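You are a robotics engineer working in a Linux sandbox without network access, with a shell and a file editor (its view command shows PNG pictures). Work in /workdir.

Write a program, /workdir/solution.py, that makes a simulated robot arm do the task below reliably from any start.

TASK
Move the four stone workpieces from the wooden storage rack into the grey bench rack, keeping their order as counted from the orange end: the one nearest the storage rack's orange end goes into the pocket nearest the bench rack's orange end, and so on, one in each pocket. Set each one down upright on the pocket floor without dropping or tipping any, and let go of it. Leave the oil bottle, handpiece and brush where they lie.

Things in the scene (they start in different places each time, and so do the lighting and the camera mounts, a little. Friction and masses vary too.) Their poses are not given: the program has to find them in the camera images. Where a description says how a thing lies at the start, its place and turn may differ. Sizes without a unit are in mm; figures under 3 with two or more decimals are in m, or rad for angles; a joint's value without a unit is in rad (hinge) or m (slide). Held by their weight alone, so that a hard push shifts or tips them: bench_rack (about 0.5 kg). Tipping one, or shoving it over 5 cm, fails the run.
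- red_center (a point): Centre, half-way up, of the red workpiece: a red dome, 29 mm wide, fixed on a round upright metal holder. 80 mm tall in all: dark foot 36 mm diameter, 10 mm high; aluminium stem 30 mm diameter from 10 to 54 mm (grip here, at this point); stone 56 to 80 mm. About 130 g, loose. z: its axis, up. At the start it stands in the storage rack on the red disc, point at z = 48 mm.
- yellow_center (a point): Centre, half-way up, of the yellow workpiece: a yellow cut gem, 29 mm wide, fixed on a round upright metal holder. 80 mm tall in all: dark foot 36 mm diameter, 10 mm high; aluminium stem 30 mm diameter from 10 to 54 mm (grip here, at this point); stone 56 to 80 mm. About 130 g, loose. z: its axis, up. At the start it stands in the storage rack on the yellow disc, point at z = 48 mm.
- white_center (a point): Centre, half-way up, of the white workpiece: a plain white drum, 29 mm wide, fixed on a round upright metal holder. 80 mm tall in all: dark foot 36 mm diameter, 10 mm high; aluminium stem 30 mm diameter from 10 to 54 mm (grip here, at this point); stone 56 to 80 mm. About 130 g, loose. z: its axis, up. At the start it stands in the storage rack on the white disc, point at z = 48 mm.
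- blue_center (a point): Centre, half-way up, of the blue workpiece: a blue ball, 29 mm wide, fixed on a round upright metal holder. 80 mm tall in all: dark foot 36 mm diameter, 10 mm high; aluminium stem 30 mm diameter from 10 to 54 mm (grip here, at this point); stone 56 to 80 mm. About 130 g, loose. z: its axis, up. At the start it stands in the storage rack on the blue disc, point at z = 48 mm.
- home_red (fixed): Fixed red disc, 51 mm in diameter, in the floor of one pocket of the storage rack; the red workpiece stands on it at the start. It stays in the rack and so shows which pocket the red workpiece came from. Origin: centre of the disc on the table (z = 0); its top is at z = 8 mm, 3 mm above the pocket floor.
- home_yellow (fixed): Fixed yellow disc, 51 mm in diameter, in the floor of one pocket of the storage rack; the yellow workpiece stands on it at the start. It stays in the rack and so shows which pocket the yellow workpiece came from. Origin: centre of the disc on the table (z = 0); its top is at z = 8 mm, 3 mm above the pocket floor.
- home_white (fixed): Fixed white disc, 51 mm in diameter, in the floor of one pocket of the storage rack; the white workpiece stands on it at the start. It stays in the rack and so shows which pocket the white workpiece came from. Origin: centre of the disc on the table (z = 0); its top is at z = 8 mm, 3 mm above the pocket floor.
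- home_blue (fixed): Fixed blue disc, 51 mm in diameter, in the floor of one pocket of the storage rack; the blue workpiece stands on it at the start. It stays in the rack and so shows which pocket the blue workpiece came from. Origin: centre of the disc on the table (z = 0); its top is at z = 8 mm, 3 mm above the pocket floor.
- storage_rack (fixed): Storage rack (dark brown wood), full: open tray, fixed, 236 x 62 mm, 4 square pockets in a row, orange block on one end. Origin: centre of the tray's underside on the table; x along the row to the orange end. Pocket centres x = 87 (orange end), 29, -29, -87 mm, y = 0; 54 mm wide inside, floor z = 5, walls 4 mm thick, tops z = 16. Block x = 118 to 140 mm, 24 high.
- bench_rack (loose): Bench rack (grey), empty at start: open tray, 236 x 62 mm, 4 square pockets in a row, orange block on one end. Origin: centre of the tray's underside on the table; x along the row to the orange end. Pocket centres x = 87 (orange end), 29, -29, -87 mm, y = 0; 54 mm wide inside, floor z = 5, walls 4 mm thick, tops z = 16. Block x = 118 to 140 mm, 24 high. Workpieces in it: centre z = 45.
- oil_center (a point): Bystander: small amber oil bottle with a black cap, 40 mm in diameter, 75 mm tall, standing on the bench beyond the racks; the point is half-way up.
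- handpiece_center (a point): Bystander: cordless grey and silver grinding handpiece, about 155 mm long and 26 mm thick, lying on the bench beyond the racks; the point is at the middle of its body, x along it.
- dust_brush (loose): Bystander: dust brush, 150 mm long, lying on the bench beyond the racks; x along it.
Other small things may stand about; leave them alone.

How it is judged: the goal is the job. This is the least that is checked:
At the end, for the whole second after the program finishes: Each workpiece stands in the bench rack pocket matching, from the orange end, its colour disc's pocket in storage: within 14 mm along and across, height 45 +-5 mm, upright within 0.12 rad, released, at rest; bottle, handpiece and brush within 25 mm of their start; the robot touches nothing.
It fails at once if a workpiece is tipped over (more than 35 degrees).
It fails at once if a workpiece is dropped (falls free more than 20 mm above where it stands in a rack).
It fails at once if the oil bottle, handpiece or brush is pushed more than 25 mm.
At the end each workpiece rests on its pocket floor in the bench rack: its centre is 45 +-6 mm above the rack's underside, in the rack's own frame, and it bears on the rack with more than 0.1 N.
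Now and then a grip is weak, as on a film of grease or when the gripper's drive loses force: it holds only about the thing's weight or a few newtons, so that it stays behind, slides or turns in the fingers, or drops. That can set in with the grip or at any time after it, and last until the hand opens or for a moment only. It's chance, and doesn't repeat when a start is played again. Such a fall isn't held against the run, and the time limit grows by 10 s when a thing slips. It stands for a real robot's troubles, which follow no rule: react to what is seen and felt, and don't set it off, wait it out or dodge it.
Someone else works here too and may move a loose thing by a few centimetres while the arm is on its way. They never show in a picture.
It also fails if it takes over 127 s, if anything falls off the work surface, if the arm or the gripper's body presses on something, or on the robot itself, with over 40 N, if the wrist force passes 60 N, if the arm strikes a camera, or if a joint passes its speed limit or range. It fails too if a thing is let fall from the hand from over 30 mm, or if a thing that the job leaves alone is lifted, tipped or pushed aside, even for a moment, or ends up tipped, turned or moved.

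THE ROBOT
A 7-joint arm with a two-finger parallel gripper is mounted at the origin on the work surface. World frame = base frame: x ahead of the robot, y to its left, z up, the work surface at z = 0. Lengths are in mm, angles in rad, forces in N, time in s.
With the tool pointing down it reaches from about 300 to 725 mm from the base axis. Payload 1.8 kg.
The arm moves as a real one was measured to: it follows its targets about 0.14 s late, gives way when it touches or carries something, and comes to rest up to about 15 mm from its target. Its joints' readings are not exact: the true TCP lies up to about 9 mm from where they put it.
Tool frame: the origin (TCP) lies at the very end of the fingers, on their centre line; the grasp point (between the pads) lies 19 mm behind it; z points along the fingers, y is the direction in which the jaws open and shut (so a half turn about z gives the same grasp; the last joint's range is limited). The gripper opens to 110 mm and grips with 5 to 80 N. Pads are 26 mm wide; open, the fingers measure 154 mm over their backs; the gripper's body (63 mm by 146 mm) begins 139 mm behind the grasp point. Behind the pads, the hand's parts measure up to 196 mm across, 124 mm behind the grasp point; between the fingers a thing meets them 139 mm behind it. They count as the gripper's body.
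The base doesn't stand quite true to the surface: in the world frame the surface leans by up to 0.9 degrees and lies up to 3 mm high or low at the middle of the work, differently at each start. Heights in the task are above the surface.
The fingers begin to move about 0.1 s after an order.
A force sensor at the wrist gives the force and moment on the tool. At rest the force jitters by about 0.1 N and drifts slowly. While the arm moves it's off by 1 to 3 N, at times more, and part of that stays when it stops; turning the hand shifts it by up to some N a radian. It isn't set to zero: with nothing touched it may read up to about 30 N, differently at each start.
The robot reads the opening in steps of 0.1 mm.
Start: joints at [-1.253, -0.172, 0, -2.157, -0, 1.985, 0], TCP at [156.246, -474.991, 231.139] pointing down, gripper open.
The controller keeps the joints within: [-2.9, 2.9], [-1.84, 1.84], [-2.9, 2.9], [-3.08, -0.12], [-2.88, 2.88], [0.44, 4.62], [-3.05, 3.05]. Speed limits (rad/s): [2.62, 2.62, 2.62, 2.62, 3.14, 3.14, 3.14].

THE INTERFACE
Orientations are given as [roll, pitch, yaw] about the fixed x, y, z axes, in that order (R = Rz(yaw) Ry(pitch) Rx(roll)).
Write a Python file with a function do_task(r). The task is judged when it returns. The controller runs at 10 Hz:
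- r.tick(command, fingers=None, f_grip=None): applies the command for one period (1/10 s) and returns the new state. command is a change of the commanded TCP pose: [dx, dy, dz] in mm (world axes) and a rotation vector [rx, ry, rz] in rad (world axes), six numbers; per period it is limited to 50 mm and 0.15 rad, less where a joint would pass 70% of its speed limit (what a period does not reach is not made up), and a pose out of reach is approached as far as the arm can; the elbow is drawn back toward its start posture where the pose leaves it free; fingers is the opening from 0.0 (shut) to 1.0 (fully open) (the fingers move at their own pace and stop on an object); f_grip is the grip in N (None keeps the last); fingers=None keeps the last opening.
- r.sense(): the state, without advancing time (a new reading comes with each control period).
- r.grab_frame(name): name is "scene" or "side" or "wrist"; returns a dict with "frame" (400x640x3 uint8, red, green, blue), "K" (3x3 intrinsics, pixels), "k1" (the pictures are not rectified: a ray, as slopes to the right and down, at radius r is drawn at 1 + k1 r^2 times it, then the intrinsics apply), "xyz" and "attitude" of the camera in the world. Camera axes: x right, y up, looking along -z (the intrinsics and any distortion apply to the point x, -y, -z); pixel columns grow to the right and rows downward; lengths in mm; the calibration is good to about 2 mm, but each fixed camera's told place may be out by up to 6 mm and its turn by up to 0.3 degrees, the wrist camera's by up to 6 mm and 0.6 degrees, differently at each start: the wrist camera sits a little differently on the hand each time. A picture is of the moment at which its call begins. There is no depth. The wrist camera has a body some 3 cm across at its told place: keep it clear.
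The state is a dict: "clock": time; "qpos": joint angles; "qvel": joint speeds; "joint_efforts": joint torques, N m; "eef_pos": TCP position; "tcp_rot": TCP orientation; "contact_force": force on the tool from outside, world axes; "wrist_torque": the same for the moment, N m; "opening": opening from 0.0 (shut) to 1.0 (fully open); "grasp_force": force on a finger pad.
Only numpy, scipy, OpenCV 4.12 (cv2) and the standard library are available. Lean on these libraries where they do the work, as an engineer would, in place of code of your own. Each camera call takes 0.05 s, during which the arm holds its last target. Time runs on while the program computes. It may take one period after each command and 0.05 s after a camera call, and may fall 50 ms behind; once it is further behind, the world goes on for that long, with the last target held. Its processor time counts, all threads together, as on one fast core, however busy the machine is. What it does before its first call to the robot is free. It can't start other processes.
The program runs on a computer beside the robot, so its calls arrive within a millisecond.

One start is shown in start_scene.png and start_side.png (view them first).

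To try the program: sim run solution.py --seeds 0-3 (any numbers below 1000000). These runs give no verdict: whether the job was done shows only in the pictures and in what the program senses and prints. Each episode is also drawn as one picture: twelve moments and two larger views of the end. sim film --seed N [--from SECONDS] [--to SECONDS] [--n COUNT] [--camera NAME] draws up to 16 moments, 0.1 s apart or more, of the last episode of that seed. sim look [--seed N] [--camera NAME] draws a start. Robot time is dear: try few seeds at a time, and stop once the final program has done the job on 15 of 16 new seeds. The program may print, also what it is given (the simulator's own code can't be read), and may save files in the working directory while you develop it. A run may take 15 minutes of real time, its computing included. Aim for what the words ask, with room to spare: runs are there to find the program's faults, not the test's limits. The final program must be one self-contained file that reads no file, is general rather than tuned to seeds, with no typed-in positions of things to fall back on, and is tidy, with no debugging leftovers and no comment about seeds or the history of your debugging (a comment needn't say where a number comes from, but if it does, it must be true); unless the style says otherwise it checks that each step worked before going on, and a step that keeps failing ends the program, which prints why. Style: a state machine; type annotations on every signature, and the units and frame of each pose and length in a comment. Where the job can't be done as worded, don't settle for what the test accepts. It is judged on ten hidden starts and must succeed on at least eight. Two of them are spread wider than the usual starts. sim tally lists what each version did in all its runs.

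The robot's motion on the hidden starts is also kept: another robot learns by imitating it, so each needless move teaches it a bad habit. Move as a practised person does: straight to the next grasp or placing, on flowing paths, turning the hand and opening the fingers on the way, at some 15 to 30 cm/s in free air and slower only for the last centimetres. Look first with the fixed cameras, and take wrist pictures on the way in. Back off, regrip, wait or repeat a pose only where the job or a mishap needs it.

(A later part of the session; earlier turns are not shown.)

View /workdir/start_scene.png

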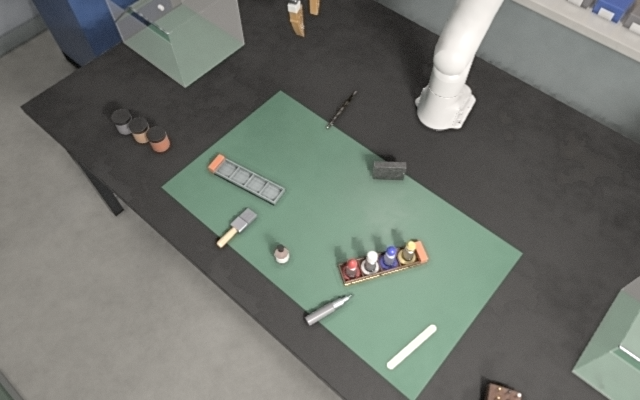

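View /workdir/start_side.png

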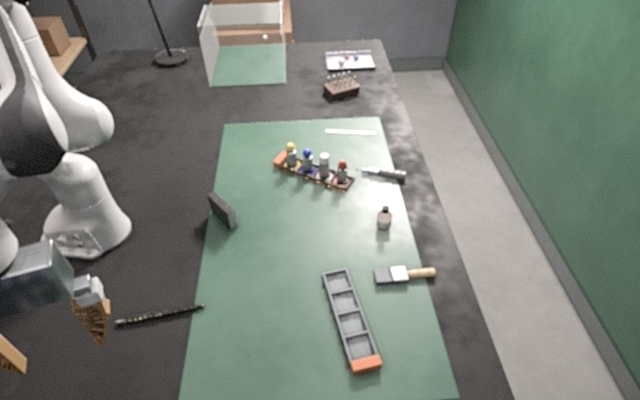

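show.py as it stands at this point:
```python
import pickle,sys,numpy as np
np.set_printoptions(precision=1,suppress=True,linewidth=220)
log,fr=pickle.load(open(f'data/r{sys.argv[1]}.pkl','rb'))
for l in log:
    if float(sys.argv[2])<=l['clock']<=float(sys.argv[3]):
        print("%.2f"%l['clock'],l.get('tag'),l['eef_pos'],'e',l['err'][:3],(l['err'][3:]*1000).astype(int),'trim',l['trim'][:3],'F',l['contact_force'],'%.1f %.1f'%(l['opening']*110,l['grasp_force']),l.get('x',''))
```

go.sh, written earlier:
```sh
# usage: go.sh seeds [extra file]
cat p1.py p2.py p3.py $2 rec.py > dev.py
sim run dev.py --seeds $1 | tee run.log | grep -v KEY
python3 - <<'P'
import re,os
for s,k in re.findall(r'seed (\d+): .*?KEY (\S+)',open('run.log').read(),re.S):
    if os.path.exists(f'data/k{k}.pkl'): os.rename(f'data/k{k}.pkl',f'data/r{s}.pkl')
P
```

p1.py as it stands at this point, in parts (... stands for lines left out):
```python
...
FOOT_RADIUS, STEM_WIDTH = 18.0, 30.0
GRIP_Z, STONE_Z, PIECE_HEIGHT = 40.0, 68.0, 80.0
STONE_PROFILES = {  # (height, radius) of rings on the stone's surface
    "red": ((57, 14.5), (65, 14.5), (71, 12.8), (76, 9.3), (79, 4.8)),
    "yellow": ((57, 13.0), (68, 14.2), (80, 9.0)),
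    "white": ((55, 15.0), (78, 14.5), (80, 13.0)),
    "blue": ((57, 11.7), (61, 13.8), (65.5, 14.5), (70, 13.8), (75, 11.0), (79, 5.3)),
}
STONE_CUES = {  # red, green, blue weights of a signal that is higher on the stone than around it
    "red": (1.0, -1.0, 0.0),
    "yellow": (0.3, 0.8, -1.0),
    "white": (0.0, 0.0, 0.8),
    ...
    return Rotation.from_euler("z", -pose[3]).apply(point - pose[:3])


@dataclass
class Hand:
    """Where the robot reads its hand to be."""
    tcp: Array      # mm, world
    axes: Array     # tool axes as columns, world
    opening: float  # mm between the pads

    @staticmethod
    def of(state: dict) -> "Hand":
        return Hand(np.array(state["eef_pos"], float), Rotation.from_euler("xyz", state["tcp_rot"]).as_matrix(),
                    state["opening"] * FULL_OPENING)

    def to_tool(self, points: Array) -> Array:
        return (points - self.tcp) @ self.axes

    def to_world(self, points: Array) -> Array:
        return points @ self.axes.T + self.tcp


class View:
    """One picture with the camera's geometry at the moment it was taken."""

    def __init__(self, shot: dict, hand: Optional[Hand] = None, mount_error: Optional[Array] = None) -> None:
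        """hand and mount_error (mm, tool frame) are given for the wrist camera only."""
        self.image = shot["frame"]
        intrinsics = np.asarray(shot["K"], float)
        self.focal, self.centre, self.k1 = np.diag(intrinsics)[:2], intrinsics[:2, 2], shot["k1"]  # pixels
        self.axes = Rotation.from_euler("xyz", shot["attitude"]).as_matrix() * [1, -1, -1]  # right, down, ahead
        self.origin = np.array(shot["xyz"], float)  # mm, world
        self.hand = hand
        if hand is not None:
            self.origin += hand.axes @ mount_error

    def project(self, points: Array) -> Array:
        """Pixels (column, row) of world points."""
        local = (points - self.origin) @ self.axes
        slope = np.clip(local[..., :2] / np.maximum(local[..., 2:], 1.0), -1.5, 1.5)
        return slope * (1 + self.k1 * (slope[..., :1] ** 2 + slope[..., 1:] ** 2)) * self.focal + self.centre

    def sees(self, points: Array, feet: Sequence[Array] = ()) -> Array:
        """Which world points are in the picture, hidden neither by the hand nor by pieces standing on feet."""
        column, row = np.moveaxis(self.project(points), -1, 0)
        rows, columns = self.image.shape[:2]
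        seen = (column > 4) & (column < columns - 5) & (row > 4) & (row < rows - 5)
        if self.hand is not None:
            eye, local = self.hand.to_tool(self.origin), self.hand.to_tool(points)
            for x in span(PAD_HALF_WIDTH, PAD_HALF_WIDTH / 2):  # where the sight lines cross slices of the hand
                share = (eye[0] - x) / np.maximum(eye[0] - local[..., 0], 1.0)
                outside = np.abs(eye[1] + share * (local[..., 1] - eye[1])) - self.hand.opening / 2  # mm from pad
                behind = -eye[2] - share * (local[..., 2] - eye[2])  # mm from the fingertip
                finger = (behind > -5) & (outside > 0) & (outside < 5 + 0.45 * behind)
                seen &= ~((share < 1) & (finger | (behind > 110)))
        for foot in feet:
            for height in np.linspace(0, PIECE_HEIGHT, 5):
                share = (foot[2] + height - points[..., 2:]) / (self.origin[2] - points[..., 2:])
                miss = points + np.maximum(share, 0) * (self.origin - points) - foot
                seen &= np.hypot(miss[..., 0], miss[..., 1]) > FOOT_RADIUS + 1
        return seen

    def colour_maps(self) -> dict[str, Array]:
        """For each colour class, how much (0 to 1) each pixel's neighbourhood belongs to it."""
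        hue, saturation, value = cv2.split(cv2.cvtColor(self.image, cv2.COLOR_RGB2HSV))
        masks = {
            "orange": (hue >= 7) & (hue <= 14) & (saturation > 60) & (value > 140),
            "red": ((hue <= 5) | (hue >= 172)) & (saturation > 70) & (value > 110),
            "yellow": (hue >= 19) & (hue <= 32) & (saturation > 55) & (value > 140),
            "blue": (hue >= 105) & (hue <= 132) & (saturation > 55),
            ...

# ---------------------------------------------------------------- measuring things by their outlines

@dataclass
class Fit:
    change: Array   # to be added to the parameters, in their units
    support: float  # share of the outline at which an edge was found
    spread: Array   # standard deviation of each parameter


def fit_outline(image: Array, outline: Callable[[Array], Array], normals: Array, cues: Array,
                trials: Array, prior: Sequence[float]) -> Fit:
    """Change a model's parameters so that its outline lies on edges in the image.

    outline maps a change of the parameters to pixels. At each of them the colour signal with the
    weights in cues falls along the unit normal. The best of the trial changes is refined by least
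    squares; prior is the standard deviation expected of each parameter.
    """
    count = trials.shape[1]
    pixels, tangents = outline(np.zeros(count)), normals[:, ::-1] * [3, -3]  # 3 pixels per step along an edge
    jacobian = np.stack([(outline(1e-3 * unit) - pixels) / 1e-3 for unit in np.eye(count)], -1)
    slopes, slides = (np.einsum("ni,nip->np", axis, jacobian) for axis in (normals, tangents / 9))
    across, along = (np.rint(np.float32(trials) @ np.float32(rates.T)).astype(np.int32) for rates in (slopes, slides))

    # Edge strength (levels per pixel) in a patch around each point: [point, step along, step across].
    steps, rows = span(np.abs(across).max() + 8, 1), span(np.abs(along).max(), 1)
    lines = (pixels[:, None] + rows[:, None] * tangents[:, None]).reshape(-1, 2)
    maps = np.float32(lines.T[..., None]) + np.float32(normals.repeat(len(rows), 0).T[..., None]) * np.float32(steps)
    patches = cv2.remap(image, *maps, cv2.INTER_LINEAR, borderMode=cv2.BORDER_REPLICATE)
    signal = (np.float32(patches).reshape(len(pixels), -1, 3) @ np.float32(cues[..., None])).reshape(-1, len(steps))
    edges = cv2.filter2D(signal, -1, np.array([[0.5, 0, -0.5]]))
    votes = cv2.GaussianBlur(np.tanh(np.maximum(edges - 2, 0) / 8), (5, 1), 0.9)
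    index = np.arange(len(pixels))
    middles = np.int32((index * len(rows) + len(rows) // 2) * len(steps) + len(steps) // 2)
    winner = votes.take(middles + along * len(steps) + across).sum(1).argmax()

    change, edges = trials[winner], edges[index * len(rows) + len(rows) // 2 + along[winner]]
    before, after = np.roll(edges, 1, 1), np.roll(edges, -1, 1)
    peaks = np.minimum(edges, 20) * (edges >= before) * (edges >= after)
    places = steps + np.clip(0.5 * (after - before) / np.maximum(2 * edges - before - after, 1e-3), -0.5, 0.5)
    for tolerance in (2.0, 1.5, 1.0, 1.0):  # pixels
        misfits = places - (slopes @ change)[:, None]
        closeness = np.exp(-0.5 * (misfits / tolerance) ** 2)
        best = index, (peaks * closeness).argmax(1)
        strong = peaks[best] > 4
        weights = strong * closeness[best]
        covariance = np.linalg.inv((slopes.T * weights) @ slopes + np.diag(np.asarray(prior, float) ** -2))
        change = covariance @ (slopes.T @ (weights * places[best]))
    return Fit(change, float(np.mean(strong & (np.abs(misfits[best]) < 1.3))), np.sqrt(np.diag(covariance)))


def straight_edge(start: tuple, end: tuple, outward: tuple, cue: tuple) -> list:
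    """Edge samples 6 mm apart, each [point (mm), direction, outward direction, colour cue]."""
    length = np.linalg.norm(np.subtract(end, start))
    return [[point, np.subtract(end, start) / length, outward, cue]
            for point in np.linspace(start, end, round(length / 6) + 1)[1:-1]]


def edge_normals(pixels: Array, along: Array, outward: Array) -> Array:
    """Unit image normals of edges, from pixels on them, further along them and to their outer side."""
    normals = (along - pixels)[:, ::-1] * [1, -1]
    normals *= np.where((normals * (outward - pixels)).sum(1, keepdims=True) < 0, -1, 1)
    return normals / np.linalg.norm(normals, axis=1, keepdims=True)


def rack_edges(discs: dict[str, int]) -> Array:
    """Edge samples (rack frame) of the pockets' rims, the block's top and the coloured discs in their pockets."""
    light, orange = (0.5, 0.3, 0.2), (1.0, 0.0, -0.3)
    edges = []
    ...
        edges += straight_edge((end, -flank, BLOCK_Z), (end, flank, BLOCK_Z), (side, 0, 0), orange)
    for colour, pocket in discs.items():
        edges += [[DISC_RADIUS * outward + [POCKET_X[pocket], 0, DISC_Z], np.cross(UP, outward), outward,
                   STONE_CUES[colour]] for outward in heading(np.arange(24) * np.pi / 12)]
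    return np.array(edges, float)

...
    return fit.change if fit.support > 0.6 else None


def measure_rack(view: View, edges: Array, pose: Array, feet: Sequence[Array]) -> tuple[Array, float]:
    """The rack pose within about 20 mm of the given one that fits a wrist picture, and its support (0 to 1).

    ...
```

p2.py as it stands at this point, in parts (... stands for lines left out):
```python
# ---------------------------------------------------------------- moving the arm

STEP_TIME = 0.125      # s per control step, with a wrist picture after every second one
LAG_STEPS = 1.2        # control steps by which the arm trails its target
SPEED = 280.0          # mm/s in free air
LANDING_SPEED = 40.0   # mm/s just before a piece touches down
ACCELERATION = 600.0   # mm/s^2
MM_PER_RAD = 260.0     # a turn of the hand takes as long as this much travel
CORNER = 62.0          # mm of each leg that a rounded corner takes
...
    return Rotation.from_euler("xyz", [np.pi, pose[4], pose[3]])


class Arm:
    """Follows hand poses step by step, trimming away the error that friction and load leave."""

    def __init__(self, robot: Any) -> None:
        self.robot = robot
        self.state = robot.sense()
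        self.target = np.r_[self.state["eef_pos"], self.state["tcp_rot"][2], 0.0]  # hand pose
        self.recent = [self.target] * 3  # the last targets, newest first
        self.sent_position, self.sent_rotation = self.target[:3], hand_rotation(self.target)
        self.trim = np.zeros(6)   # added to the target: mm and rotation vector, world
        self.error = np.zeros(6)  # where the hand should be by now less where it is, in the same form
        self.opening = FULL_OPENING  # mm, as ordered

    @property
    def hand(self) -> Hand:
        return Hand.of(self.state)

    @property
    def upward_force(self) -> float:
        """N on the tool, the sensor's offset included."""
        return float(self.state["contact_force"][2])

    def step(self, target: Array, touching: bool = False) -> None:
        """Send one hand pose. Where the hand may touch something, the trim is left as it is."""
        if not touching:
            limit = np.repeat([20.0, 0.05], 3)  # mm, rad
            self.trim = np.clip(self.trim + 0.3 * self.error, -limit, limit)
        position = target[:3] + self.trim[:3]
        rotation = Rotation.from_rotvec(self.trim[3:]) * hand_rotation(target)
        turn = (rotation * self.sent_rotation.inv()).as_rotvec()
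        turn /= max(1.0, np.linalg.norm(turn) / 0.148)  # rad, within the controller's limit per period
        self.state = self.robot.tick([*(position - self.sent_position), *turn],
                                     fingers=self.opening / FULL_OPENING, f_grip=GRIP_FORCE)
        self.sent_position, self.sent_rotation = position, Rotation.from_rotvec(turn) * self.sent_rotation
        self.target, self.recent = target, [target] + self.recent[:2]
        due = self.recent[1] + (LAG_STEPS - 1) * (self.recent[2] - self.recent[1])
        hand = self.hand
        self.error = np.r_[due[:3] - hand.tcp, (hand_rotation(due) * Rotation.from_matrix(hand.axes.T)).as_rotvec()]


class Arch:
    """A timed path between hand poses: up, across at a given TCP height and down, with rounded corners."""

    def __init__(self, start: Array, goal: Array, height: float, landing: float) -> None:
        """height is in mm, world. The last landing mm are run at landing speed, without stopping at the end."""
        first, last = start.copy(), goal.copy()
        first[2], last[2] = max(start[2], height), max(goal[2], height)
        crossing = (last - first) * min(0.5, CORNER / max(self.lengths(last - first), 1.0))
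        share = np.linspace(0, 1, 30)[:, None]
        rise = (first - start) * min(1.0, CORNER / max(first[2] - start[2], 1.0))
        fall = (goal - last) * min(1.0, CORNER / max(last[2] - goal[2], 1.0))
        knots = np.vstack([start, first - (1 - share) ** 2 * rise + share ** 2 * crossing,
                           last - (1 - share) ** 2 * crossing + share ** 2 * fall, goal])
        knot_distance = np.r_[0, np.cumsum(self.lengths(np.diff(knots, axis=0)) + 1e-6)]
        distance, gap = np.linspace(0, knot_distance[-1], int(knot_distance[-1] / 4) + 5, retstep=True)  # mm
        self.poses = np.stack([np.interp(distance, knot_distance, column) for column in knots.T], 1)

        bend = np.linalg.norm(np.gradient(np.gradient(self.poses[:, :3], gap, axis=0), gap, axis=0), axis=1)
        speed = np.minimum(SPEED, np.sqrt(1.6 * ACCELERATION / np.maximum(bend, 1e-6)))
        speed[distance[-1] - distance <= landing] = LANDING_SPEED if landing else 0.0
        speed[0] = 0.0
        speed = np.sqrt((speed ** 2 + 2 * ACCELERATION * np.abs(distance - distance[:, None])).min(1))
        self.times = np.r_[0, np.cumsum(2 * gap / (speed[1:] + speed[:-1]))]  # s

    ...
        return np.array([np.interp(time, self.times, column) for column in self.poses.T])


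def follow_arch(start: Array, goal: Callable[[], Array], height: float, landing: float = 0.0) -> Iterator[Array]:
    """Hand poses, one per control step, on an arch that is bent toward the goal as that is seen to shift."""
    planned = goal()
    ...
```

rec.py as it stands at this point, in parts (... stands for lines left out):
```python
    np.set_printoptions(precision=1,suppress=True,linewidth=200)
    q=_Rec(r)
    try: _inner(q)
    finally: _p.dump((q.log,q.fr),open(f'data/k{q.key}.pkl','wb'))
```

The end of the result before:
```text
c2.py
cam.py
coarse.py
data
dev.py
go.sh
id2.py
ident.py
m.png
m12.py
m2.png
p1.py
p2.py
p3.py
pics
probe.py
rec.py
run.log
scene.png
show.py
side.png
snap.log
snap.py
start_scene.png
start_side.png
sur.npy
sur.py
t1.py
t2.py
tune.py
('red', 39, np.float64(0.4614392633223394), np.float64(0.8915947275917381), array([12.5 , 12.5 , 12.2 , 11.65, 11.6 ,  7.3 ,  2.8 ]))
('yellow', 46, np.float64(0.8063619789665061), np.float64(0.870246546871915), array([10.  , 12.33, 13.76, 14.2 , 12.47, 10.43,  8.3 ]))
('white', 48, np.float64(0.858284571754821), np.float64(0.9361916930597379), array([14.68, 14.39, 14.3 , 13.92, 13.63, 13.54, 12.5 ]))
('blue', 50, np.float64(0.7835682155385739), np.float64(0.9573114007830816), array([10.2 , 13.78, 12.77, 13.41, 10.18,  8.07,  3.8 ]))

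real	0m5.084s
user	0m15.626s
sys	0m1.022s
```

```bash
cd /workdir; python3 - <<'E'
s=open('p1.py').read()
a=s.index('    "red": ((57');b=s.index('}\nSTONE_CUES')
s=s[:a]+'''    "red": ((56, 12.5), (64, 12.4), (68, 12.0), (72, 11.0), (76, 7.6), (80, 2.8)),
    "yellow": ((56, 10.0), (64, 13.8), (68, 14.0), (80, 8.3)),
    "white": ((56, 14.6), (76, 13.6), (80, 12.5)),
    "blue": ((56, 10.0), (60, 13.2), (66, 13.6), (70, 12.7), (76, 8.3), (80, 3.4)),
'''+s[b:]
s=s.replace('''            "grey": (''','''            "mat": (hue > 50) & (hue < 90) & (saturation >= 20),
            "grey": (''')
a=s.index('def measure_rack')
s=s[:a]+'''@dataclass
class Sighting:
    pose: Array     # rack pose
    support: float  # share of the visible edges that were found
    weight: float   # edge samples found less those missed


# Changes of a rack pose to try, with two more columns for its lean: mm and rad.
FINE_TRIALS = grid(span(2, 1), span(2, 1), span(3, 3), span(0.01, 0.01), [0], [0])
NEAR_TRIALS = grid(span(20, 2.5), span(20, 2.5), span(14, 7), span(0.06, 0.03), [0], [0])
FAR_TRIALS = grid(span(66, 3), span(66, 3), [0], span(0.3, 0.05), [0], [0])


def measure_rack(view: View, edges: Array, pose: Array, feet: Sequence[Array],
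                 stages: Sequence[Array] = (NEAR_TRIALS, FINE_TRIALS)) -> Sighting:
    """Fit a rack to a wrist picture, starting from a rack pose; pieces standing on feet hide parts of it.

    The rack may lean a little about its point nearest the hand, so the pose is truest there.
    """
    pivot = np.array([np.clip(to_rack(pose, view.hand.tcp)[0], POCKET_X[-1], POCKET_X[0]), 0, 0])  # rack frame
    for trials in stages:
        seen = view.sees(from_rack(pose, edges[:, 0]), feet)
        if seen.mean() < 0.1:
            return Sighting(pose, 0.0, 0.0)
        points, along, outward, cues = edges[seen].swapaxes(0, 1)

        def outline(change: Array) -> Array:
            leaning = points + np.cross([change[4], change[5], 0], points - pivot)
            return view.project(from_rack(pose + change[:4], leaning))

        normals = edge_normals(*(view.project(from_rack(pose, points + step)) for step in (0, along, outward)))
        fit = fit_outline(view.image, outline, normals, cues, trials, [30, 30, 10, 0.2, 0.015, 0.015])
        pose = pose + fit.change[:4]
    support = fit.support if fit.spread[:3].max() < 2.5 else 0.0
    return Sighting(pose, support, (2 * support - 1) * len(points))


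def search_moved_rack(view: View, edges: Array, pose: Array, feet: Sequence[Array]) -> Sighting:
    """Find a rack some centimetres from a rack pose, taking care not to be one pocket out."""
    rough = measure_rack(view, edges[::2], pose, feet, [FAR_TRIALS]).pose
    pocket = np.r_[(POCKET_X[0] - POCKET_X[1]) * heading(rough[3]), 0]
    return max((measure_rack(view, edges, rough + count * pocket, feet) for count in (0, -1, 1)),
               key=lambda sighting: sighting.weight)


def fit_stone(view: View, colour: str, foot: Array, axis: Array, directions: Array, trials: Array) -> Optional[Array]:
    """By how much (mm) a piece must shift along the world directions for its stone to fit the picture.

    The piece starts with its foot at foot (mm, world) and along axis; trials are the shifts to try.
    """
    around = heading(np.arange(32) * np.pi / 16)
    surface = np.vstack([radius * around + height * UP for height, radius in STONE_PROFILES[colour]])
    surface = foot + Rotation.align_vectors(axis, UP)[0].apply(surface)
    shift = np.zeros(len(directions))
    for changes in (trials, np.zeros((1, len(directions)))):
        shifted = surface + shift @ directions
        rim = shifted[(view.project(shifted) @ around[:, :2].T).argmax(0)]
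        seen = view.sees(rim)
        if seen.mean() < 0.5:
            return None
        fit = fit_outline(view.image, lambda change: view.project(rim[seen] + change @ directions),
                          around[seen, :2], np.array([STONE_CUES[colour]]), changes, [30] * len(directions))
        shift += fit.change
    return shift if fit.support > 0.62 else None
'''
open('p1.py','w').write(s)

s=open('p2.py').read()
s=s.replace("LAG_STEPS = 1.2        # control steps by which the arm trails its target","LAG_STEPS = 1.6        # control steps by which the arm trails its target\nGAIN = 1.2             # how much of the tracking error is added to the command")
s=s.replace("ACCELERATION = 600.0","ACCELERATION = 450.0").replace("1.6 * ACCELERATION","2 * ACCELERATION")
a=s.index('class Arm');b=s.index('class Arch')
s=s[:a]+'''class Arm:
    """Follows hand poses step by step, trimming away most of the error that friction and load leave."""

    def __init__(self, robot: Any) -> None:
        self.robot = robot
        self.state = robot.sense()
        self.target = np.r_[self.state["eef_pos"], self.state["tcp_rot"][2], 0.0]  # hand pose
        self.recent = [self.target] * 3  # the last targets, newest first
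        self.sent_position, self.sent_rotation = self.target[:3], hand_rotation(self.target)
        self.sent_at = self.clock
        self.trim = np.zeros(6)      # added to the target: mm and rotation vector, world
        self.arrears = np.zeros(6)   # the part of the trim that makes up for commands cut short
        self.opening = FULL_OPENING  # mm, as ordered

    @property
    def clock(self) -> float:
        return self.state["clock"]

    @property
    def hand(self) -> Hand:
        return Hand.of(self.state)

    @property
    def error(self) -> Array:
        """Where the hand should be by now less where it is: mm and rotation vector, world."""
        lag = LAG_STEPS - 0.5 * (self.clock - self.sent_at) / STEP_TIME
        due = np.array([np.interp(lag, range(3), column) for column in np.transpose(self.recent)])
        hand = self.hand
        return np.r_[due[:3] - hand.tcp, (hand_rotation(due) * Rotation.from_matrix(hand.axes.T)).as_rotvec()]

    def wrist_view(self, mount_error: Array) -> View:
        hand = Hand.of(self.robot.sense())
        view = View(self.robot.grab_frame("wrist"), hand, mount_error)
        self.state = self.robot.sense()
        return view

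    def step(self, target: Array, touching: bool) -> None:
        """Send one hand pose. Where the hand may touch something, it is not pushed down any harder."""
        error, height_trim = self.error, self.trim[2]
        if not touching:
            stride = Arch.lengths(self.recent[0] - self.recent[2]) / 2  # mm per step
            usual = np.repeat([2.5, 0.02], 3) + 0.4 * stride / np.repeat([1, MM_PER_RAD], 3)  # mm, rad
            self.arrears += 0.4 * (error - np.clip(error, -usual, usual))
        self.trim = GAIN * error + self.arrears
        if touching:
            self.trim[2] = max(self.trim[2], min(height_trim, self.arrears[2]))
        position = target[:3] + self.trim[:3]
        turn = (Rotation.from_rotvec(self.trim[3:]) * hand_rotation(target) * self.sent_rotation.inv()).as_rotvec()
        move = position - self.sent_position
        move /= max(1.0, np.linalg.norm(move) / 49)     # mm, within the controller's limit per period
        turn /= max(1.0, np.linalg.norm(turn) / 0.148)  # rad, likewise
        self.state = self.robot.tick([*move, *turn], fingers=self.opening / FULL_OPENING, f_grip=GRIP_FORCE)
        self.sent_position = self.sent_position + move
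        self.sent_rotation = Rotation.from_rotvec(turn) * self.sent_rotation
        self.target, self.recent, self.sent_at = target, [target] + self.recent[:2], self.clock


'''+s[b:]
open('p2.py','w').write(s)
E
cat > p3.py <<'E'


# ---------------------------------------------------------------- the job

TRAVEL_Z = 128.0  # mm, TCP above the surface: a carried foot clears the standing stones
LANDING = 14.0    # mm above its floor from which a piece is lowered at landing speed
MAX_MISHAPS = 5   # per piece


class State(Enum):
    SURVEY = auto()
    CHOOSE = auto()
    REACH = auto()
    GRIP = auto()
    CARRY = auto()
    SET_DOWN = auto()
    RELEASE = auto()
    WITHDRAW = auto()
    PUT_BACK = auto()
    FIND_RACK = auto()
    FIND_PIECE = auto()
    DONE = auto()


class JobFailed(Exception):
    """A step keeps failing; the message says why."""


@dataclass(eq=False)
class Rack:
    edges: Array
    pose: Array               # rack pose
    seen_at: float = -np.inf  # s, when the wrist camera last measured it


@dataclass
class Spot:
    """A place for a piece's foot. It is kept in a rack's frame, so it follows when the rack is measured anew."""
    rack: Rack
    local: Array  # mm, rack frame

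    @property
    def world(self) -> Array:
        return from_rack(self.rack.pose, self.local)


@dataclass(eq=False)
class Piece:
    colour: str
    spot: Spot  # where it is or, while it is held, where it was taken from
    home: Spot  # the middle of its pocket's floor in the bench rack
    axis: Array = field(default_factory=UP.copy)  # from foot to stone, world
    seen_at: float = -np.inf  # s, when the wrist camera last saw it at its spot
    mishaps: int = 0

    @property
    def at_home(self) -> bool:
        return self.spot.rack is self.home.rack and np.abs(self.spot.local - self.home.local).max() < 11


@dataclass
class Hold:
    """How a piece sits in the hand."""
    foot: Array         # mm, tool frame, as gripped
    axis: Array         # tool frame
    slide: float = 0.0  # mm that it has since been seen to slide out


class Job:
    """The state machine: each state is a method that returns the next state."""

    storage: Rack
    bench: Rack
    piece: Piece        # the one being worked on
    destination: Spot   # where it is being taken
    mount_error: Array  # mm, tool frame

    def __init__(self, robot: Any) -> None:
        self.robot = robot
        self.arm = Arm(robot)
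        self.pieces: list[Piece] = []
        self.hold: Optional[Hold] = None
        self.forces: list[Array] = []  # N, world, one reading per step

    def run(self) -> None:
        state = State.SURVEY
        while state is not State.DONE:
            state = getattr(self, state.name.lower())()

    # ---- sensing on the move

    def step(self, target: Array, touching: bool = False) -> None:
        self.arm.step(target, touching)
        self.forces.append(self.arm.state["contact_force"])
        if len(self.forces) % 2 == 0:
            self.observe(self.arm.wrist_view(self.mount_error))

    def push(self) -> Array:
        """The force on the hand (N, world) beyond what the sensor has been reading lately."""
        return self.forces[-1] - np.median(self.forces[-12:], axis=0)

    def observe(self, view: View) -> None:
        """Bring racks, pieces and the hold up to date from a wrist picture."""
        resting = [piece for piece in self.pieces if self.hold is None or piece is not self.piece]
        feet = [piece.spot.world for piece in resting]
        if self.hold is not None:
            foot, axis = view.hand.to_world(self.hold.foot), view.hand.axes @ self.hold.axis
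            shift = fit_stone(view, self.piece.colour, foot, axis, np.array([-axis, view.hand.axes[:, 1]]),
                              grid(np.arange(-4, 46, 2), span(2, 1)))
            if shift is not None:
                self.hold.slide = shift[0] if shift[0] > 4 else 0.0
            feet.append(foot)
        for rack in (self.storage, self.bench):
            if self.observe_rack(view, rack, feet) or rack is self.storage:
                for piece in resting:
                    if piece.spot.rack is rack:
                        self.observe_piece(view, piece)

    def observe_rack(self, view: View, rack: Rack, feet: Sequence[Array]) -> bool:
        sighting = measure_rack(view, rack.edges, rack.pose, feet)
        doubtful = sighting.support < 0.72 or np.linalg.norm(sighting.pose[:2] - rack.pose[:2]) > 10
        if doubtful and rack is self.bench and view.sees(from_rack(rack.pose, rack.edges[:, 0]), feet).mean() > 0.2:
            sighting = max(sighting, search_moved_rack(view, rack.edges, rack.pose, feet), key=lambda s: s.weight)
        if sighting.support < 0.72:
            return False
        rack.pose, rack.seen_at = sighting.pose, self.arm.clock
        return True

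    def observe_piece(self, view: View, piece: Piece) -> None:
        spot = piece.spot
        shift = fit_stone(view, piece.colour, spot.world, piece.axis, np.eye(3)[:2], grid(span(10, 1), span(10, 1)))
        if shift is not None and spot.rack.seen_at > 0:
            piece.spot = Spot(spot.rack, to_rack(spot.rack.pose, spot.world + [*shift, 0]))
            piece.seen_at = self.arm.clock

    # ---- helpers

    def mishap(self, reason: str, remedy: State) -> State:
        self.piece.mishaps += 1
        if self.piece.mishaps > MAX_MISHAPS:
            raise JobFailed(f"too many mishaps with the {self.piece.colour} piece, the last: {reason}")
        print(f"{self.arm.clock:.1f} s, {self.piece.colour} piece: {reason}")
        return remedy

    def travel_height(self) -> float:
        """TCP height (mm, world) for crossing the bench."""
        return max(self.storage.pose[2], self.bench.pose[2]) + TRAVEL_Z

    def handy_yaw(self, yaw: float, point: Array) -> float:
        """Of the hand yaws that give the same grasp at a point (mm, world), the one that takes least turning."""
        bearing = np.arctan2(point[1], point[0])
        options = [option for option in yaw + np.pi * np.arange(-4, 4) if abs(option - bearing) < 2.5]
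        return min(options, key=lambda option: abs(option - self.arm.target[3]) + 0.3 * abs(option - bearing))

    def descending_on(self, goal: Array) -> bool:
        """Whether the hand is over a hand pose and about to get among the pieces."""
        offset = self.arm.target - goal
        return np.linalg.norm(offset[:2]) < 5 and offset[2] < 70 and self.arm.target[2] < self.arm.recent[1][2]

    def dropped(self) -> bool:
        return self.arm.hand.opening < STEM_WIDTH / 2

    def held_foot(self) -> Array:
        """The foot of the held piece: mm, tool frame."""
        return self.hold.foot - self.hold.slide * self.hold.axis

    def placing_pose(self, yaw: float, above: float) -> Array:
        """The hand pose that holds the piece upright, above mm over its destination."""
        pose = np.r_[self.destination.world + above * UP, yaw, 0.0]
        pose[:3] -= hand_rotation(pose).apply(self.held_foot())
        return pose

    # ---- states

    def survey(self) -> State:
        """Find the racks with the scene camera and calibrate the wrist camera."""
        for _ in range(3):
            mount_error = measure_mount_error(self.arm.wrist_view(np.zeros(3)))
            found = find_racks(View(self.robot.grab_frame("scene")))
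            if found is not None and mount_error is not None:
                break
        else:
            raise JobFailed("the racks were not found" if found is None else "the fingertips were not found")
        storage_pose, bench_pose, pockets = found
        self.mount_error = mount_error
        self.storage, self.bench = Rack(rack_edges(pockets), storage_pose), Rack(rack_edges({}), bench_pose)
        self.pieces = [Piece(colour, Spot(self.storage, np.array([POCKET_X[pocket], 0, DISC_Z])),
                             Spot(self.bench, np.array([POCKET_X[pocket], 0, FLOOR_Z])))
                       for colour, pocket in pockets.items()]
        return State.CHOOSE

    def choose(self) -> State:
        """Take the nearest piece that is not yet in its pocket."""
        waiting = [piece for piece in self.pieces if not piece.at_home]
        if not waiting:
            return State.WITHDRAW
        self.piece = min(waiting, key=lambda piece: np.linalg.norm(piece.spot.world - self.arm.hand.tcp))
        return State.REACH

    def reach(self) -> State:
        """Bring the open fingers down on either side of the stem, across the row."""
        piece, rack = self.piece, self.piece.spot.rack
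        turn = self.handy_yaw(rack.pose[3], piece.spot.world) - rack.pose[3]

        def goal() -> Array:
            return np.r_[piece.spot.world + (GRIP_Z - PAD_DEPTH) * UP, rack.pose[3] + turn, 0.0]

        self.arm.opening = WORK_OPENING
        overhead = Arch.lengths((goal() - self.arm.target) * [1, 1, 0, 1, 1]) < 12
        for target in follow_arch(self.arm.target, goal, goal()[2] if overhead else self.travel_height()):
            self.step(target)
            if self.push()[2] > 9:
                return self.mishap("the fingers met something on the way", State.FIND_PIECE)
            if self.descending_on(goal()) and self.arm.clock - piece.seen_at > 1.0:
                return self.mishap("it is not where it was", State.FIND_PIECE)
        for _ in range(10):
            if np.abs(goal()[:3] - self.arm.target[:3] + self.arm.error[:3]).max() < 4:
                return State.GRIP
            self.step(goal())
        return self.mishap("the hand does not get there", State.FIND_PIECE)

    def grip(self) -> State:
        """Close the fingers and check that they press on something as wide as the stem."""
        self.arm.opening = 0.0
        for _ in range(6):
            self.step(self.arm.target, touching=True)
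            hand = self.arm.hand
            if self.arm.state["grasp_force"] > GRIP_FORCE / 2 and abs(hand.opening - STEM_WIDTH) < 5:
                self.hold = Hold(hand.to_tool(self.piece.spot.world) * [1, 0, 1], self.piece.axis @ hand.axes)
                self.destination = self.piece.home
                return State.CARRY
        return self.mishap("the grip does not hold", State.RELEASE)

    def carry(self) -> State:
        """Lift the piece over the others and bring it down to just above its destination."""
        rack, origin = self.destination.rack, self.arm.hand.tcp
        turn = self.handy_yaw(rack.pose[3], self.destination.world) - rack.pose[3]

        def goal() -> Array:
            return self.placing_pose(rack.pose[3] + turn, LANDING)

        for target in follow_arch(self.arm.target, goal, self.travel_height(), landing=True):
            self.step(target)
            if self.dropped():
                return self.mishap("it slipped out of the fingers", State.FIND_PIECE)
            if self.hold.slide > 8 and np.linalg.norm(target[:2] - self.piece.spot.world[:2]) < 12:
                return self.mishap("it slides as it is lifted", State.PUT_BACK)
            if self.push()[2] > 9:
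                return self.mishap("it met something on the way", State.FIND_RACK)
            if self.descending_on(goal()) and self.arm.clock - rack.seen_at > 1.2:
                return self.mishap("the bench rack is not where it was", State.FIND_RACK)
        return State.SET_DOWN

    def set_down(self) -> State:
        """Lower the piece until the wrist feels it stand, and check that this is at the floor's height."""
        yaw = self.arm.target[3]
        above = self.arm.target[2] - self.placing_pose(yaw, 0)[2]  # mm over the floor, as commanded
        for _ in range(30):
            foot = self.arm.hand.to_world(self.held_foot()) - self.destination.world  # mm from the destination
            if self.dropped():
                return self.mishap("it slipped out of the fingers", State.FIND_PIECE)
            if self.push()[2] > 3 or foot[2] + self.hold.slide < -4:
                if foot[2] > 7:
                    break
                return State.RELEASE
            if np.linalg.norm(foot[:2]) < 4 or foot[2] < 8:
                above -= LANDING_SPEED * STEP_TIME
            self.step(self.placing_pose(yaw, above), touching=above < 5)
        return self.mishap("it does not get down to the floor", State.FIND_RACK)

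    def release(self) -> State:
        """Stop pressing and open the fingers."""
        hand, target = self.arm.hand, self.arm.target.copy()
        if self.hold is not None:
            self.piece.spot, self.piece.axis, self.hold = self.destination, UP, None
        target[2], self.arm.opening = hand.tcp[2], WORK_OPENING
        for _ in range(10):
            self.step(target, touching=True)
            if self.arm.hand.opening > STEM_WIDTH + 8:
                self.piece.seen_at = -np.inf
                return State.CHOOSE
        raise JobFailed("the fingers do not open")

    def withdraw(self) -> State:
        """Rise clear of the pieces and check that each has been seen standing in its pocket."""
        goal = np.r_[self.arm.target[:2], self.travel_height(), self.arm.target[3:]]
        for target in follow_arch(self.arm.target, lambda: goal, goal[2]):
            self.step(target)
        for self.piece in self.pieces:
            if not (self.piece.at_home and self.piece.seen_at > 0):
                return self.mishap("it was not seen standing in its pocket", State.FIND_PIECE)
        return State.DONE

    def put_back(self) -> State:
        """Lower a sliding piece to where it was taken from, to grip it anew."""
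        self.destination, yaw = self.piece.spot, self.arm.target[3]
        if self.arm.target[2] > self.placing_pose(yaw, LANDING + 5)[2]:
            for target in follow_arch(self.arm.target, lambda: self.placing_pose(yaw, LANDING), 0.0, landing=True):
                self.step(target)
                if self.dropped():
                    break
        return State.SET_DOWN

    def find_rack(self) -> State:
        raise JobFailed("rack")

    def find_piece(self) -> State:
        self.hold, self.arm.opening = None, FULL_OPENING
        goal = np.r_[self.arm.target[:2], 220, self.arm.target[3:]]
        for target in follow_arch(self.arm.target, lambda: goal, goal[2]):
            self.step(target)
        raise JobFailed("piece")


def do_task(r: Any) -> None:
    try:
        Job(r).run()
        print("All four workpieces stand in the bench rack.")
    except JobFailed as failure:
        print(f"Stopped: {failure}")
E
python3 - <<'E'
s=open('p2.py').read()
s=s.replace("height: float, landing: float) -> None:","height: float, landing: bool) -> None:").replace("The last landing mm are run at landing speed, without stopping at the end.","A landing arch ends at landing speed instead of at rest.")
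s=s.replace("""        speed[distance[-1] - distance <= landing] = LANDING_SPEED if landing else 0.0
        speed[0] = 0.0
""","""        speed[0], speed[-1] = 0.0, LANDING_SPEED if landing else 0.0
""").replace("landing: float = 0.0","landing: bool = False")
open('p2.py','w').write(s)
s=open('rec.py').read()
s=s.replace("    finally: _p.dump((q.log,q.fr),open(f'data/k{q.key}.pkl','wb'))","""    finally:
        for p in J[0].pieces: print(' end',p.colour,p.spot.local-p.home.local,p.at_home,round(p.seen_at,1))
        _p.dump(q.log,open(f'data/k{q.key}.pkl','wb'))
        for i in range(0,len(q.fr),70): _p.dump(q.fr[i:i+70],open(f'data/k{q.key}_{i//70}.pkl','wb'))
import sys as _s,time as _t
J=[];_st=Job.step;_ob=Job.observe;_mr=measure_rack;_fs=fit_stone;X=[]
def measure_rack(v,e,*a):
    o=_mr(v,e,*a)
    if o.support: X.append("%s %.2f/%d"%('S' if len(e)>200 else 'B' if len(e)>100 else 'far',o.support,o.weight))
    return o
def fit_stone(v,c,f,a,d,t):
    o=_fs(v,c,f,a,d,t)
    if c==J[0].piece.colour: X.append(f"{c[0]}{o}")
    return o
def _step(s,t,touching=False):
    J[:]=[s];X.clear();_st(s,t,touching)
    s.robot.note(tag=_s._getframe(1).f_code.co_name,target=t,err=s.arm.error,trim=s.arm.arrears.copy(),x=' '.join(X),mount=s.mount_error,P=dict(S=s.storage.pose,B=s.bench.pose),
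      feet={p.colour:p.spot.world for p in s.pieces},cur=s.piece.colour,hold=s.hold and (s.hold.foot,s.hold.axis,s.hold.slide),order={p.colour:POCKET_X.index(p.home.local[0]) for p in s.pieces})
Job.step=_step
_rel=Job.release
def _release(s):
    if s.hold: print(' %.1f release'%s.arm.clock,s.piece.colour,'hold',s.hold.foot,round(s.hold.slide,1),'foot',s.arm.hand.to_world(s.held_foot())-s.destination.world,'push',s.push())
    return _rel(s)
Job.release=_release""")
open('rec.py','w').write(s)
s=open('go.sh').read()
s=s.replace("os.rename(f'data/k{k}.pkl',f'data/r{s}.pkl')","""
        import pickle,glob
        L=lambda f:(pickle.load(open(f,'rb')),os.remove(f))[0]
        pickle.dump((L(f'data/k{k}.pkl'),sum([L(f) for f in sorted(glob.glob(f'data/k{k}_*'))],[])),open(f'data/r{s}.pkl','wb'))""")
open('go.sh','w').write(s)
E
sh go.sh 1; python3 show.py 1 2 15
```

```text
seed 1: ran (12.5 s, 0.5 s of it while the program computed)
  peaks (forces smoothed over 0.04 s; joint_speed as a share of its limit): {'wrist_N': 16.75, 'joint_speed': 0.34}
  printed:
     7.0 release white hold [ 0.8  0.  19.6] 0.0 foot [-1.7  4.1 -1.8] push [-0.3  0.7  4. ]
    9.8 s, blue piece: the fingers met something on the way
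    Stopped: piece
     end red [-0.  -2.2  3. ] False 11.1
     end yellow [-0.9 -1.9  3. ] False 11.1
     end white [ 5.3 -2.2 -0. ] True 11.1
     end blue [-2.6 -8.8  3. ] False 11.1
seed 1 drawn, picture: /workdir/pics/film_34_1.png
1 run
2.05 reach [ 409.3 -170.8  148.7] e [ 0.7 -5.6  2.3] [ 10   3 -21] trim [0. 0. 0.] F [-0.4 -4.  -1.1] 54.0 0.0 S 0.95/138 w[-0.1  0.1]
2.20 reach [ 436.7 -137.3  135.1] e [ 0.2 -6.9  4.3] [  0   5 -12] trim [0. 0. 0.] F [ 2.7 -1.5 -3.4] 54.0 0.0 
2.30 reach [ 451.1 -122.6  123.7] e [ 0.8 -1.2  5.2] [ 1  6 -1] trim [0. 0. 0.] F [ 3.3 -2.4 -0.2] 54.0 0.0 S 0.99/141 w[ 0.  -0.3]
2.45 reach [ 463.  -110.8   97.9] e [2.8 1.1 4.3] [0 2 2] trim [0. 0. 0.] F [ 0.9 -4.6 -1.4] 54.0 0.0 
2.55 reach [ 467.5 -106.3   79.8] e [ 0.3 -0.   0.7] [-4  0 -4] trim [0. 0. 0.] F [ 1.1 -3.  -2.7] 54.0 0.0 S 0.90/106 w[-0.2 -0.3]
2.70 reach [ 471.8 -101.5   54.5] e [-1.6 -2.8  0.6] [-9 -2 -6] trim [0. 0. 0.] F [ 1.6 -4.3 -1.4] 54.0 0.0 
2.80 reach [ 471.6 -101.8   41.5] e [-0.4 -1.7  2.5] [-9 -2 -2] trim [0. 0. 0.] F [ 1.1 -3.8 -1.5] 54.0 0.0 S 0.91/90 w[-0.8 -0.2]
2.95 grip [ 468.1 -104.6   31. ] e [ 1.8 -0.1  2.7] [-8 -4  0] trim [0. 0. 0.] F [ 0.  -4.2 -3. ] 54.0 0.0 
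3.05 grip [ 468.  -105.1   30.5] e [ 1.4 -0.1  1.1] [-7 -3 -2] trim [0. 0. 0.] F [ 0.8 -3.4 -1.8] 28.2 9.1 S 0.90/70 w[0. 0.]
3.20 carry [ 469.  -103.    30.5] e [ 0.9 -1.7  1.1] [-6 -3 -5] trim [0. 0. 0.] F [ 1.4 -3.7 -2.3] 27.4 30.0 
3.30 carry [ 469.4 -102.4   30.6] e [ 0.1 -2.   2.8] [-5 -2 -7] trim [0. 0. 0.] F [ 0.7 -3.6 -4. ] 27.4 30.0 w[-0.  -0.1] S 0.92/73
3.45 carry [ 470.  -104.7   33.8] e [-0.1 -0.1  5.7] [-3 -2 -4] trim [0. 0. 0.] F [ 0.8 -3.2 -4.5] 27.4 30.0 
3.55 carry [ 468.9 -106.8   43.1] e [1.1 2.4 4.6] [ -1 -15   7] trim [0. 0. 0.] F [ 0.1 -3.7 -6.9] 27.4 30.0 w[-0.1 -0.1] S 0.94/80
3.70 carry [ 471.8 -106.5   72.5] e [-1.7  2.4  0.6] [  2 -11  12] trim [0. 0. 0.] F [ 0.5 -5.7 -5.5] 27.4 30.0 
3.80 carry [476.5 -99.1  94.6] e [-5.8 -4.6 -2.1] [ 3  3 -1] trim [0. 0. 0.] F [ 2.3 -5.7 -2.8] 27.4 30.0 w[ 3.5 -0.3] S 0.92/102
3.95 carry [481.9 -78.  118.8] e [-4.3 -6.9 -0.7] [  5   8 -12] trim [0. 0. 0.] F [-1.2 -5.  -4.8] 27.4 30.0 
4.05 carry [484.5 -60.3 124.7] e [ 1.8 -6.5  2.9] [5 1 5] trim [0. 0. 0.] F [ 0.7 -4.  -3. ] 27.4 30.0 w[1.7 0.1] S 0.90/110 B 0.89/80
4.20 carry [494.3 -25.3 128.8] e [ 4.2 -5.3  2.2] [2 1 8] trim [0. 0. 0.] F [-0.2 -4.9 -3.8] 27.4 30.0 
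4.30 carry [505.9   0.6 132. ] e [ 0.4 -7.8 -1.7] [-3  8  5] trim [0. 0. 0.] F [ 2.  -4.8 -4. ] 27.4 30.0 wNone S 0.85/124 B 0.90/79
4.50 carry [528.1  49.5 134.7] e [ -5.  -18.1  -1.7] [-9  9 -4] trim [0. 0. 0.] F [ 1.2 -2.7 -2.1] 27.4 30.0 
4.60 carry [533.8  65.8 132.3] e [ 1.4 -5.   3. ] [-1  0  1] trim [ 0.  -0.8  0. ] F [ 2.3 -5.  -2.6] 27.4 30.0 w[ 4.4 -0.1] S 0.78/107 B 0.92/70
4.75 carry [542.6  92.9 129.6] e [5.4 2.5 4.9] [ 0 -3  1] trim [ 0.  -0.8  0. ] F [ 0.8 -5.6 -4.2] 27.4 30.0 
4.85 carry [553.4 118.4 133.2] e [ 2.6 -0.9  1.1] [0 5 0] trim [ 0.  -0.8  0. ] F [ 1.2 -5.7 -3.8] 27.4 30.0 w[1.4 0. ] S 0.81/111 B 0.90/56
5.00 carry [572.6 168.7 139.1] e [  0.1 -10.5  -1.5] [-5 13 -6] trim [ 0.  -0.8  0. ] F [ 0.7 -3.   0.3] 27.4 30.0 
5.10 carry [578.  191.2 130. ] e [ 4.9 -9.3  4.4] [-7  0 -9] trim [ 0.  -0.8  0. ] F [ 1.3 -0.2 -0.8] 27.4 30.0 w[ 3.8 -0.1] S 0.61/18 B 0.85/32
5.25 carry [579.8 198.1  96.1] e [ 8.   0.5 10.7] [ -5 -14  -7] trim [ 0.  -0.8  0. ] F [ 0.6 -2.  -6.1] 27.4 30.0 
5.35 carry [584.8 196.1  73.8] e [ 2.2  8.7 11.6] [ -5 -10   0] trim [ 0.  -0.8  0. ] F [ 0.8 -6.5 -4.5] 27.4 30.0 wNone B 0.83/26
5.50 carry [589.5 201.1  51.9] e [0.3 5.  7.6] [-7 -7  0] trim [ 0.  -0.8  0.3] F [ 1.6 -5.6 -4.7] 27.4 30.0 
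5.60 set_down [587.  208.7  45.6] e [ 4.1 -5.5 -0.2] [ -6 -10  -7] trim [ 0.  -0.8  0.3] F [ 1.  -2.7 -5. ] 27.4 30.0 wNone B 0.80/25
5.75 set_down [584.9 213.9  43.3] e [ 4.9 -7.6 -3. ] [ -2  -9 -10] trim [ 0.  -1.2  0.3] F [ 0.3 -1.3 -3.7] 27.4 30.0 
5.85 set_down [588.6 208.2  41.7] e [-1.2  2.9  0.5] [1 0 6] trim [ 0.9 -3.2  0.2] F [ 0.6 -2.8 -3.4] 27.4 30.0 w[ 3.7 -0.1] B 0.78/22
6.00 set_down [593.9 194.8  37. ] e [-4.3 11.2  4.1] [ 5  0 15] trim [ 0.9 -3.1  0.2] F [ 0.5 -6.3 -1. ] 26.7 30.0 
6.10 set_down [593.3 196.1  36.2] e [-2.3  5.8  1.8] [5 0 3] trim [ 0.6 -0.1  0.4] F [ 1.3 -5.4 -2.8] 26.7 30.0 w[-2.  -0.8] B 0.61/8 far 0.82/10 B 0.58/6 B 0.20/-41
6.30 set_down [586.6 214.7  36.2] e [ 3.  -8.8 -0.3] [  1  -2 -16] trim [0.6 0.8 0.4] F [ 0.8 -2.6 -4.1] 26.7 30.0 
6.40 set_down [585.8 215.8  35.6] e [ 2.5 -5.6  0.8] [ 3 -4 -5] trim [ 0.8 -1.7  0.4] F [ 0.1 -0.4 -3.1] 26.7 30.0 wNone B 0.83/26
6.55 set_down [591.5 198.4  33.9] e [-2.   7.5  2. ] [10 -2 10] trim [ 0.8 -2.9  0.4] F [ 1.  -3.8 -3. ] 26.7 30.0 
6.65 set_down [593.6 192.6  33.2] e [-3.9 11.9  3.2] [ 7 -1  9] trim [ 0.8 -2.9  0.4] F [ 1.3 -5.8 -3.3] 26.7 30.0 w[3.6 0.7] B 0.76/17
6.80 set_down [591.1 200.6  31.5] e [-1.8  5.3  2.4] [ 4 -1  0] trim [ 0.8 -2.9  0.4] F [ 0.4 -3.9 -5. ] 26.7 30.0 
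6.90 set_down [588.1 208.3  29.5] e [ 2.7 -4.9  0.3] [  2  -3 -12] trim [ 0.8 -2.9  0.4] F [ 0.6 -2.9 -3.7] 26.7 30.0 w[3.3 0.5] B 0.82/24
7.05 set_down [588.  209.4  25.1] e [ 2.5 -4.5 -0.6] [ 2 -2 -9] trim [ 0.8 -2.9  0.4] F [ 0.3 -2.1  0.7] 26.7 30.0 
7.15 release [592.1 203.4  24.3] e [-3.7  5.5 -5.7] [4 4 8] trim [ 0.8 -2.9  0.4] F [ 0.4 -1.7  1.2] 26.7 30.0 B 0.81/23 w[ 2.2 -0.8]
7.30 release [595.1 194.6  23.7] e [-5.4 10.7 -3.8] [ 7  4 13] trim [ 0.8 -2.9  0.4] F [ 1.4 -5.9 -2.6] 51.7 0.0 
7.40 reach [593.8 198.2  23.7] e [-2.7  2.7  1.4] [2 2 1] trim [ 0.3 -0.3  0.4] F [ 1.1 -5.9 -2. ] 53.7 0.0 bNone B 0.62/10 far 0.74/8 B 0.65/12 B 0.19/-45
7.60 reach [587.8 215.   23.8] e [ 1.8 -9.8  2.8] [ -1   0 -13] trim [ 0.3 -0.3  0.4] F [ 0.4 -2.4 -2.7] 54.0 0.0 
7.70 reach [587.8 213.7  26.9] e [ 0.3 -3.4  3.8] [ 2 -1  0] trim [ 0.3 -2.1  0.4] F [-0.1 -2.7 -3.3] 54.0 0.0 bNone B 0.92/42
7.85 reach [594.2 197.1  44.3] e [-4.6  8.1  1.9] [ 9  1 12] trim [ 0.3 -2.1  0.4] F [ 0.1 -4.2 -3.5] 54.0 0.0 
7.95 reach [596.  193.7  63.6] e [-5.6 10.  -3.8] [5 1 3] trim [ 0.3 -2.1  0.4] F [ 3.1 -4.3 -2.1] 54.0 0.0 bNone B 0.74/21
8.10 reach [592.7 196.8  97.4] e [-3.9  4.2 -5.5] [ 1  5 -2] trim [ 0.3 -2.1  0.4] F [-0.3 -2.2 -0.4] 54.0 0.0 
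8.20 reach [590.  191.4 113.6] e [-3.3  0.8 -1. ] [  5   6 -10] trim [ 0.3 -2.1  0.4] F [ 1.   0.8 -1.5] 54.0 0.0 bNone B 0.80/31
8.35 reach [587.1 161.1 123.5] e [-5.3  4.1  3.3] [ 9  4 -5] trim [ 0.3 -2.1  0.4] F [ 0.1 -1.3 -1.3] 54.0 0.0 
8.45 reach [583.8 129.8 124.5] e [-6.7 15.1  5.7] [ 7 -7 -3] trim [ 0.3 -2.1  0.4] F [ 3.1 -2.5 -2.6] 54.0 0.0 S 0.72/82 bNone
8.67 reach [571.4  69.8 128.5] e [-2.3 29.6  2.1] [  6 -13   3] trim [ 0.3 -2.1  0.4] F [ 0.5 -4.7 -2.6] 54.0 0.0 
8.77 reach [565.9  58.6 130.4] e [-2.2  3.9  0. ] [ 7 -2 -4] trim [0.3 3.1 0.4] F [ 1.6 -4.4 -1.6] 54.0 0.0 S 0.74/96 b[-0.6  0.4]
8.98 reach [555.2  43.2 128.9] e [  0.6 -12.5   1.7] [  9   0 -11] trim [0.3 3.1 0.4] F [ 0.5 -0.7 -2. ] 54.0 0.0 
9.08 reach [552.1  20.4 127.5] e [ -3.7 -10.8   4.1] [  9  -6 -10] trim [0.3 3.1 0.4] F [ 1.  -0.3 -2.6] 54.0 0.0 S 0.84/112 b[0.4 0.8] B 0.93/48
9.23 reach [549.  -43.6 126.8] e [-6.9  6.3  4.8] [ 8 -8  2] trim [0.3 3.1 0.4] F [ 3.2 -3.6 -0.5] 54.0 0.0 
9.33 reach [542.2 -86.3 125.6] e [-3.  26.   6.1] [ 7 -5  7] trim [0.3 3.1 0.4] F [ 1.2 -8.  -0.4] 54.0 0.0 S 0.87/116 b[-0.4  1.6] B 1.00/54
9.48 reach [ 529.6 -114.6  115.6] e [ 1.3 18.6  6.4] [ 6 -4 11] trim [0.3 8.2 0.4] F [-0.4 -7.8 -1.1] 54.0 0.0 
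9.58 reach [ 526.9 -105.3  102.8] e [  0.7 -15.4   3.4] [ 5  2 -2] trim [ 0.3 10.6  0.4] F [ 0.2 -2.7  0.8] 54.0 0.0 S 0.88/117 b[0.6 0.4]
9.80 reach [531.8 -93.4  86.6] e [ -5.5 -24.5  -8.2] [  7  16 -10] trim [0.3 9.5 0.4] F [ 0.6 -1.7 10.5] 54.0 3.4 
9.90 find_piece [ 528.7 -107.9   78.3] e [  1.5   0.1 -16. ] [6 1 2] trim [0.3 4.  0.4] F [ 1.4 -2.8 -0. ] 54.0 0.0 S 0.85/95 b[5.2 5.5]
10.05 find_piece [ 517.6 -136.9   50.1] e [ 8.7 18.5 -2.2] [  6 -15  12] trim [ 0.3  4.  -3.9] F [ 1.6 -7.5 -1.7] 97.8 0.0 
10.15 find_piece [ 519.2 -135.1   38.2] e [ 3.8  7.5 17.8] [  5 -14  -4] trim [ 1.7  9.3 -3.9] F [ 0.2 -8.  -4. ] 108.5 0.0 S 0.89/85 b[-0.7  0.9]
10.30 find_piece [ 533.3 -104.2   50.1] e [ -7.  -14.2  17.4] [  2  -3 -18] trim [ 1.7  9.3 -0. ] F [ 4.4 -3.2 -4.9] 109.9 0.0 
10.40 find_piece [536.9 -94.8  78.7] e [ -9.6 -20.5  -5.7] [ -3  -9 -11] trim [1.7 8.  2.5] F [ 3.2 -0.1 -5.4] 110.0 0.0 S 0.87/95 b[ 0.3 -1.3]
10.62 find_piece [ 530.8 -121.4  154.6] e [ -4.5   3.  -39.3] [-5 13 23] trim [1.7 5.2 2.5] F [ 2.2 -4.7 -0.1] 110.0 0.0 
10.72 find_piece [ 527.  -130.4  165.6] e [  0.8  10.5 -10.5] [-4 17 16] trim [ 1.7  5.2 -7.2] F [-0.8 -7.3  2.4] 110.0 0.0 S 0.88/140 b[0.5 1.2]
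10.95 find_piece [ 521.2 -108.4  143.4] e [  5.1 -10.1  31.7] [ -9 -15 -19] trim [ 1.7  5.2 -7.2] F [ 1.6 -2.5 -4.7] 110.0 0.0 
11.05 find_piece [ 523.4 -100.9  153.6] e [ -1.6 -17.2  32.1] [-10 -21 -13] trim [1.7 5.2 1.2] F [-1.1 -1.8 -5.1] 110.0 0.0 S 0.86/130 b[-0.1 -1. ] B 0.97/80
11.20 find_piece [ 536.3 -107.6  204. ] e [-10.  -10.9   6.7] [-5  1 -2] trim [ 1.7  1.5 10.9] F [ 1.9 -1.4 -1.5] 110.0 0.0
```

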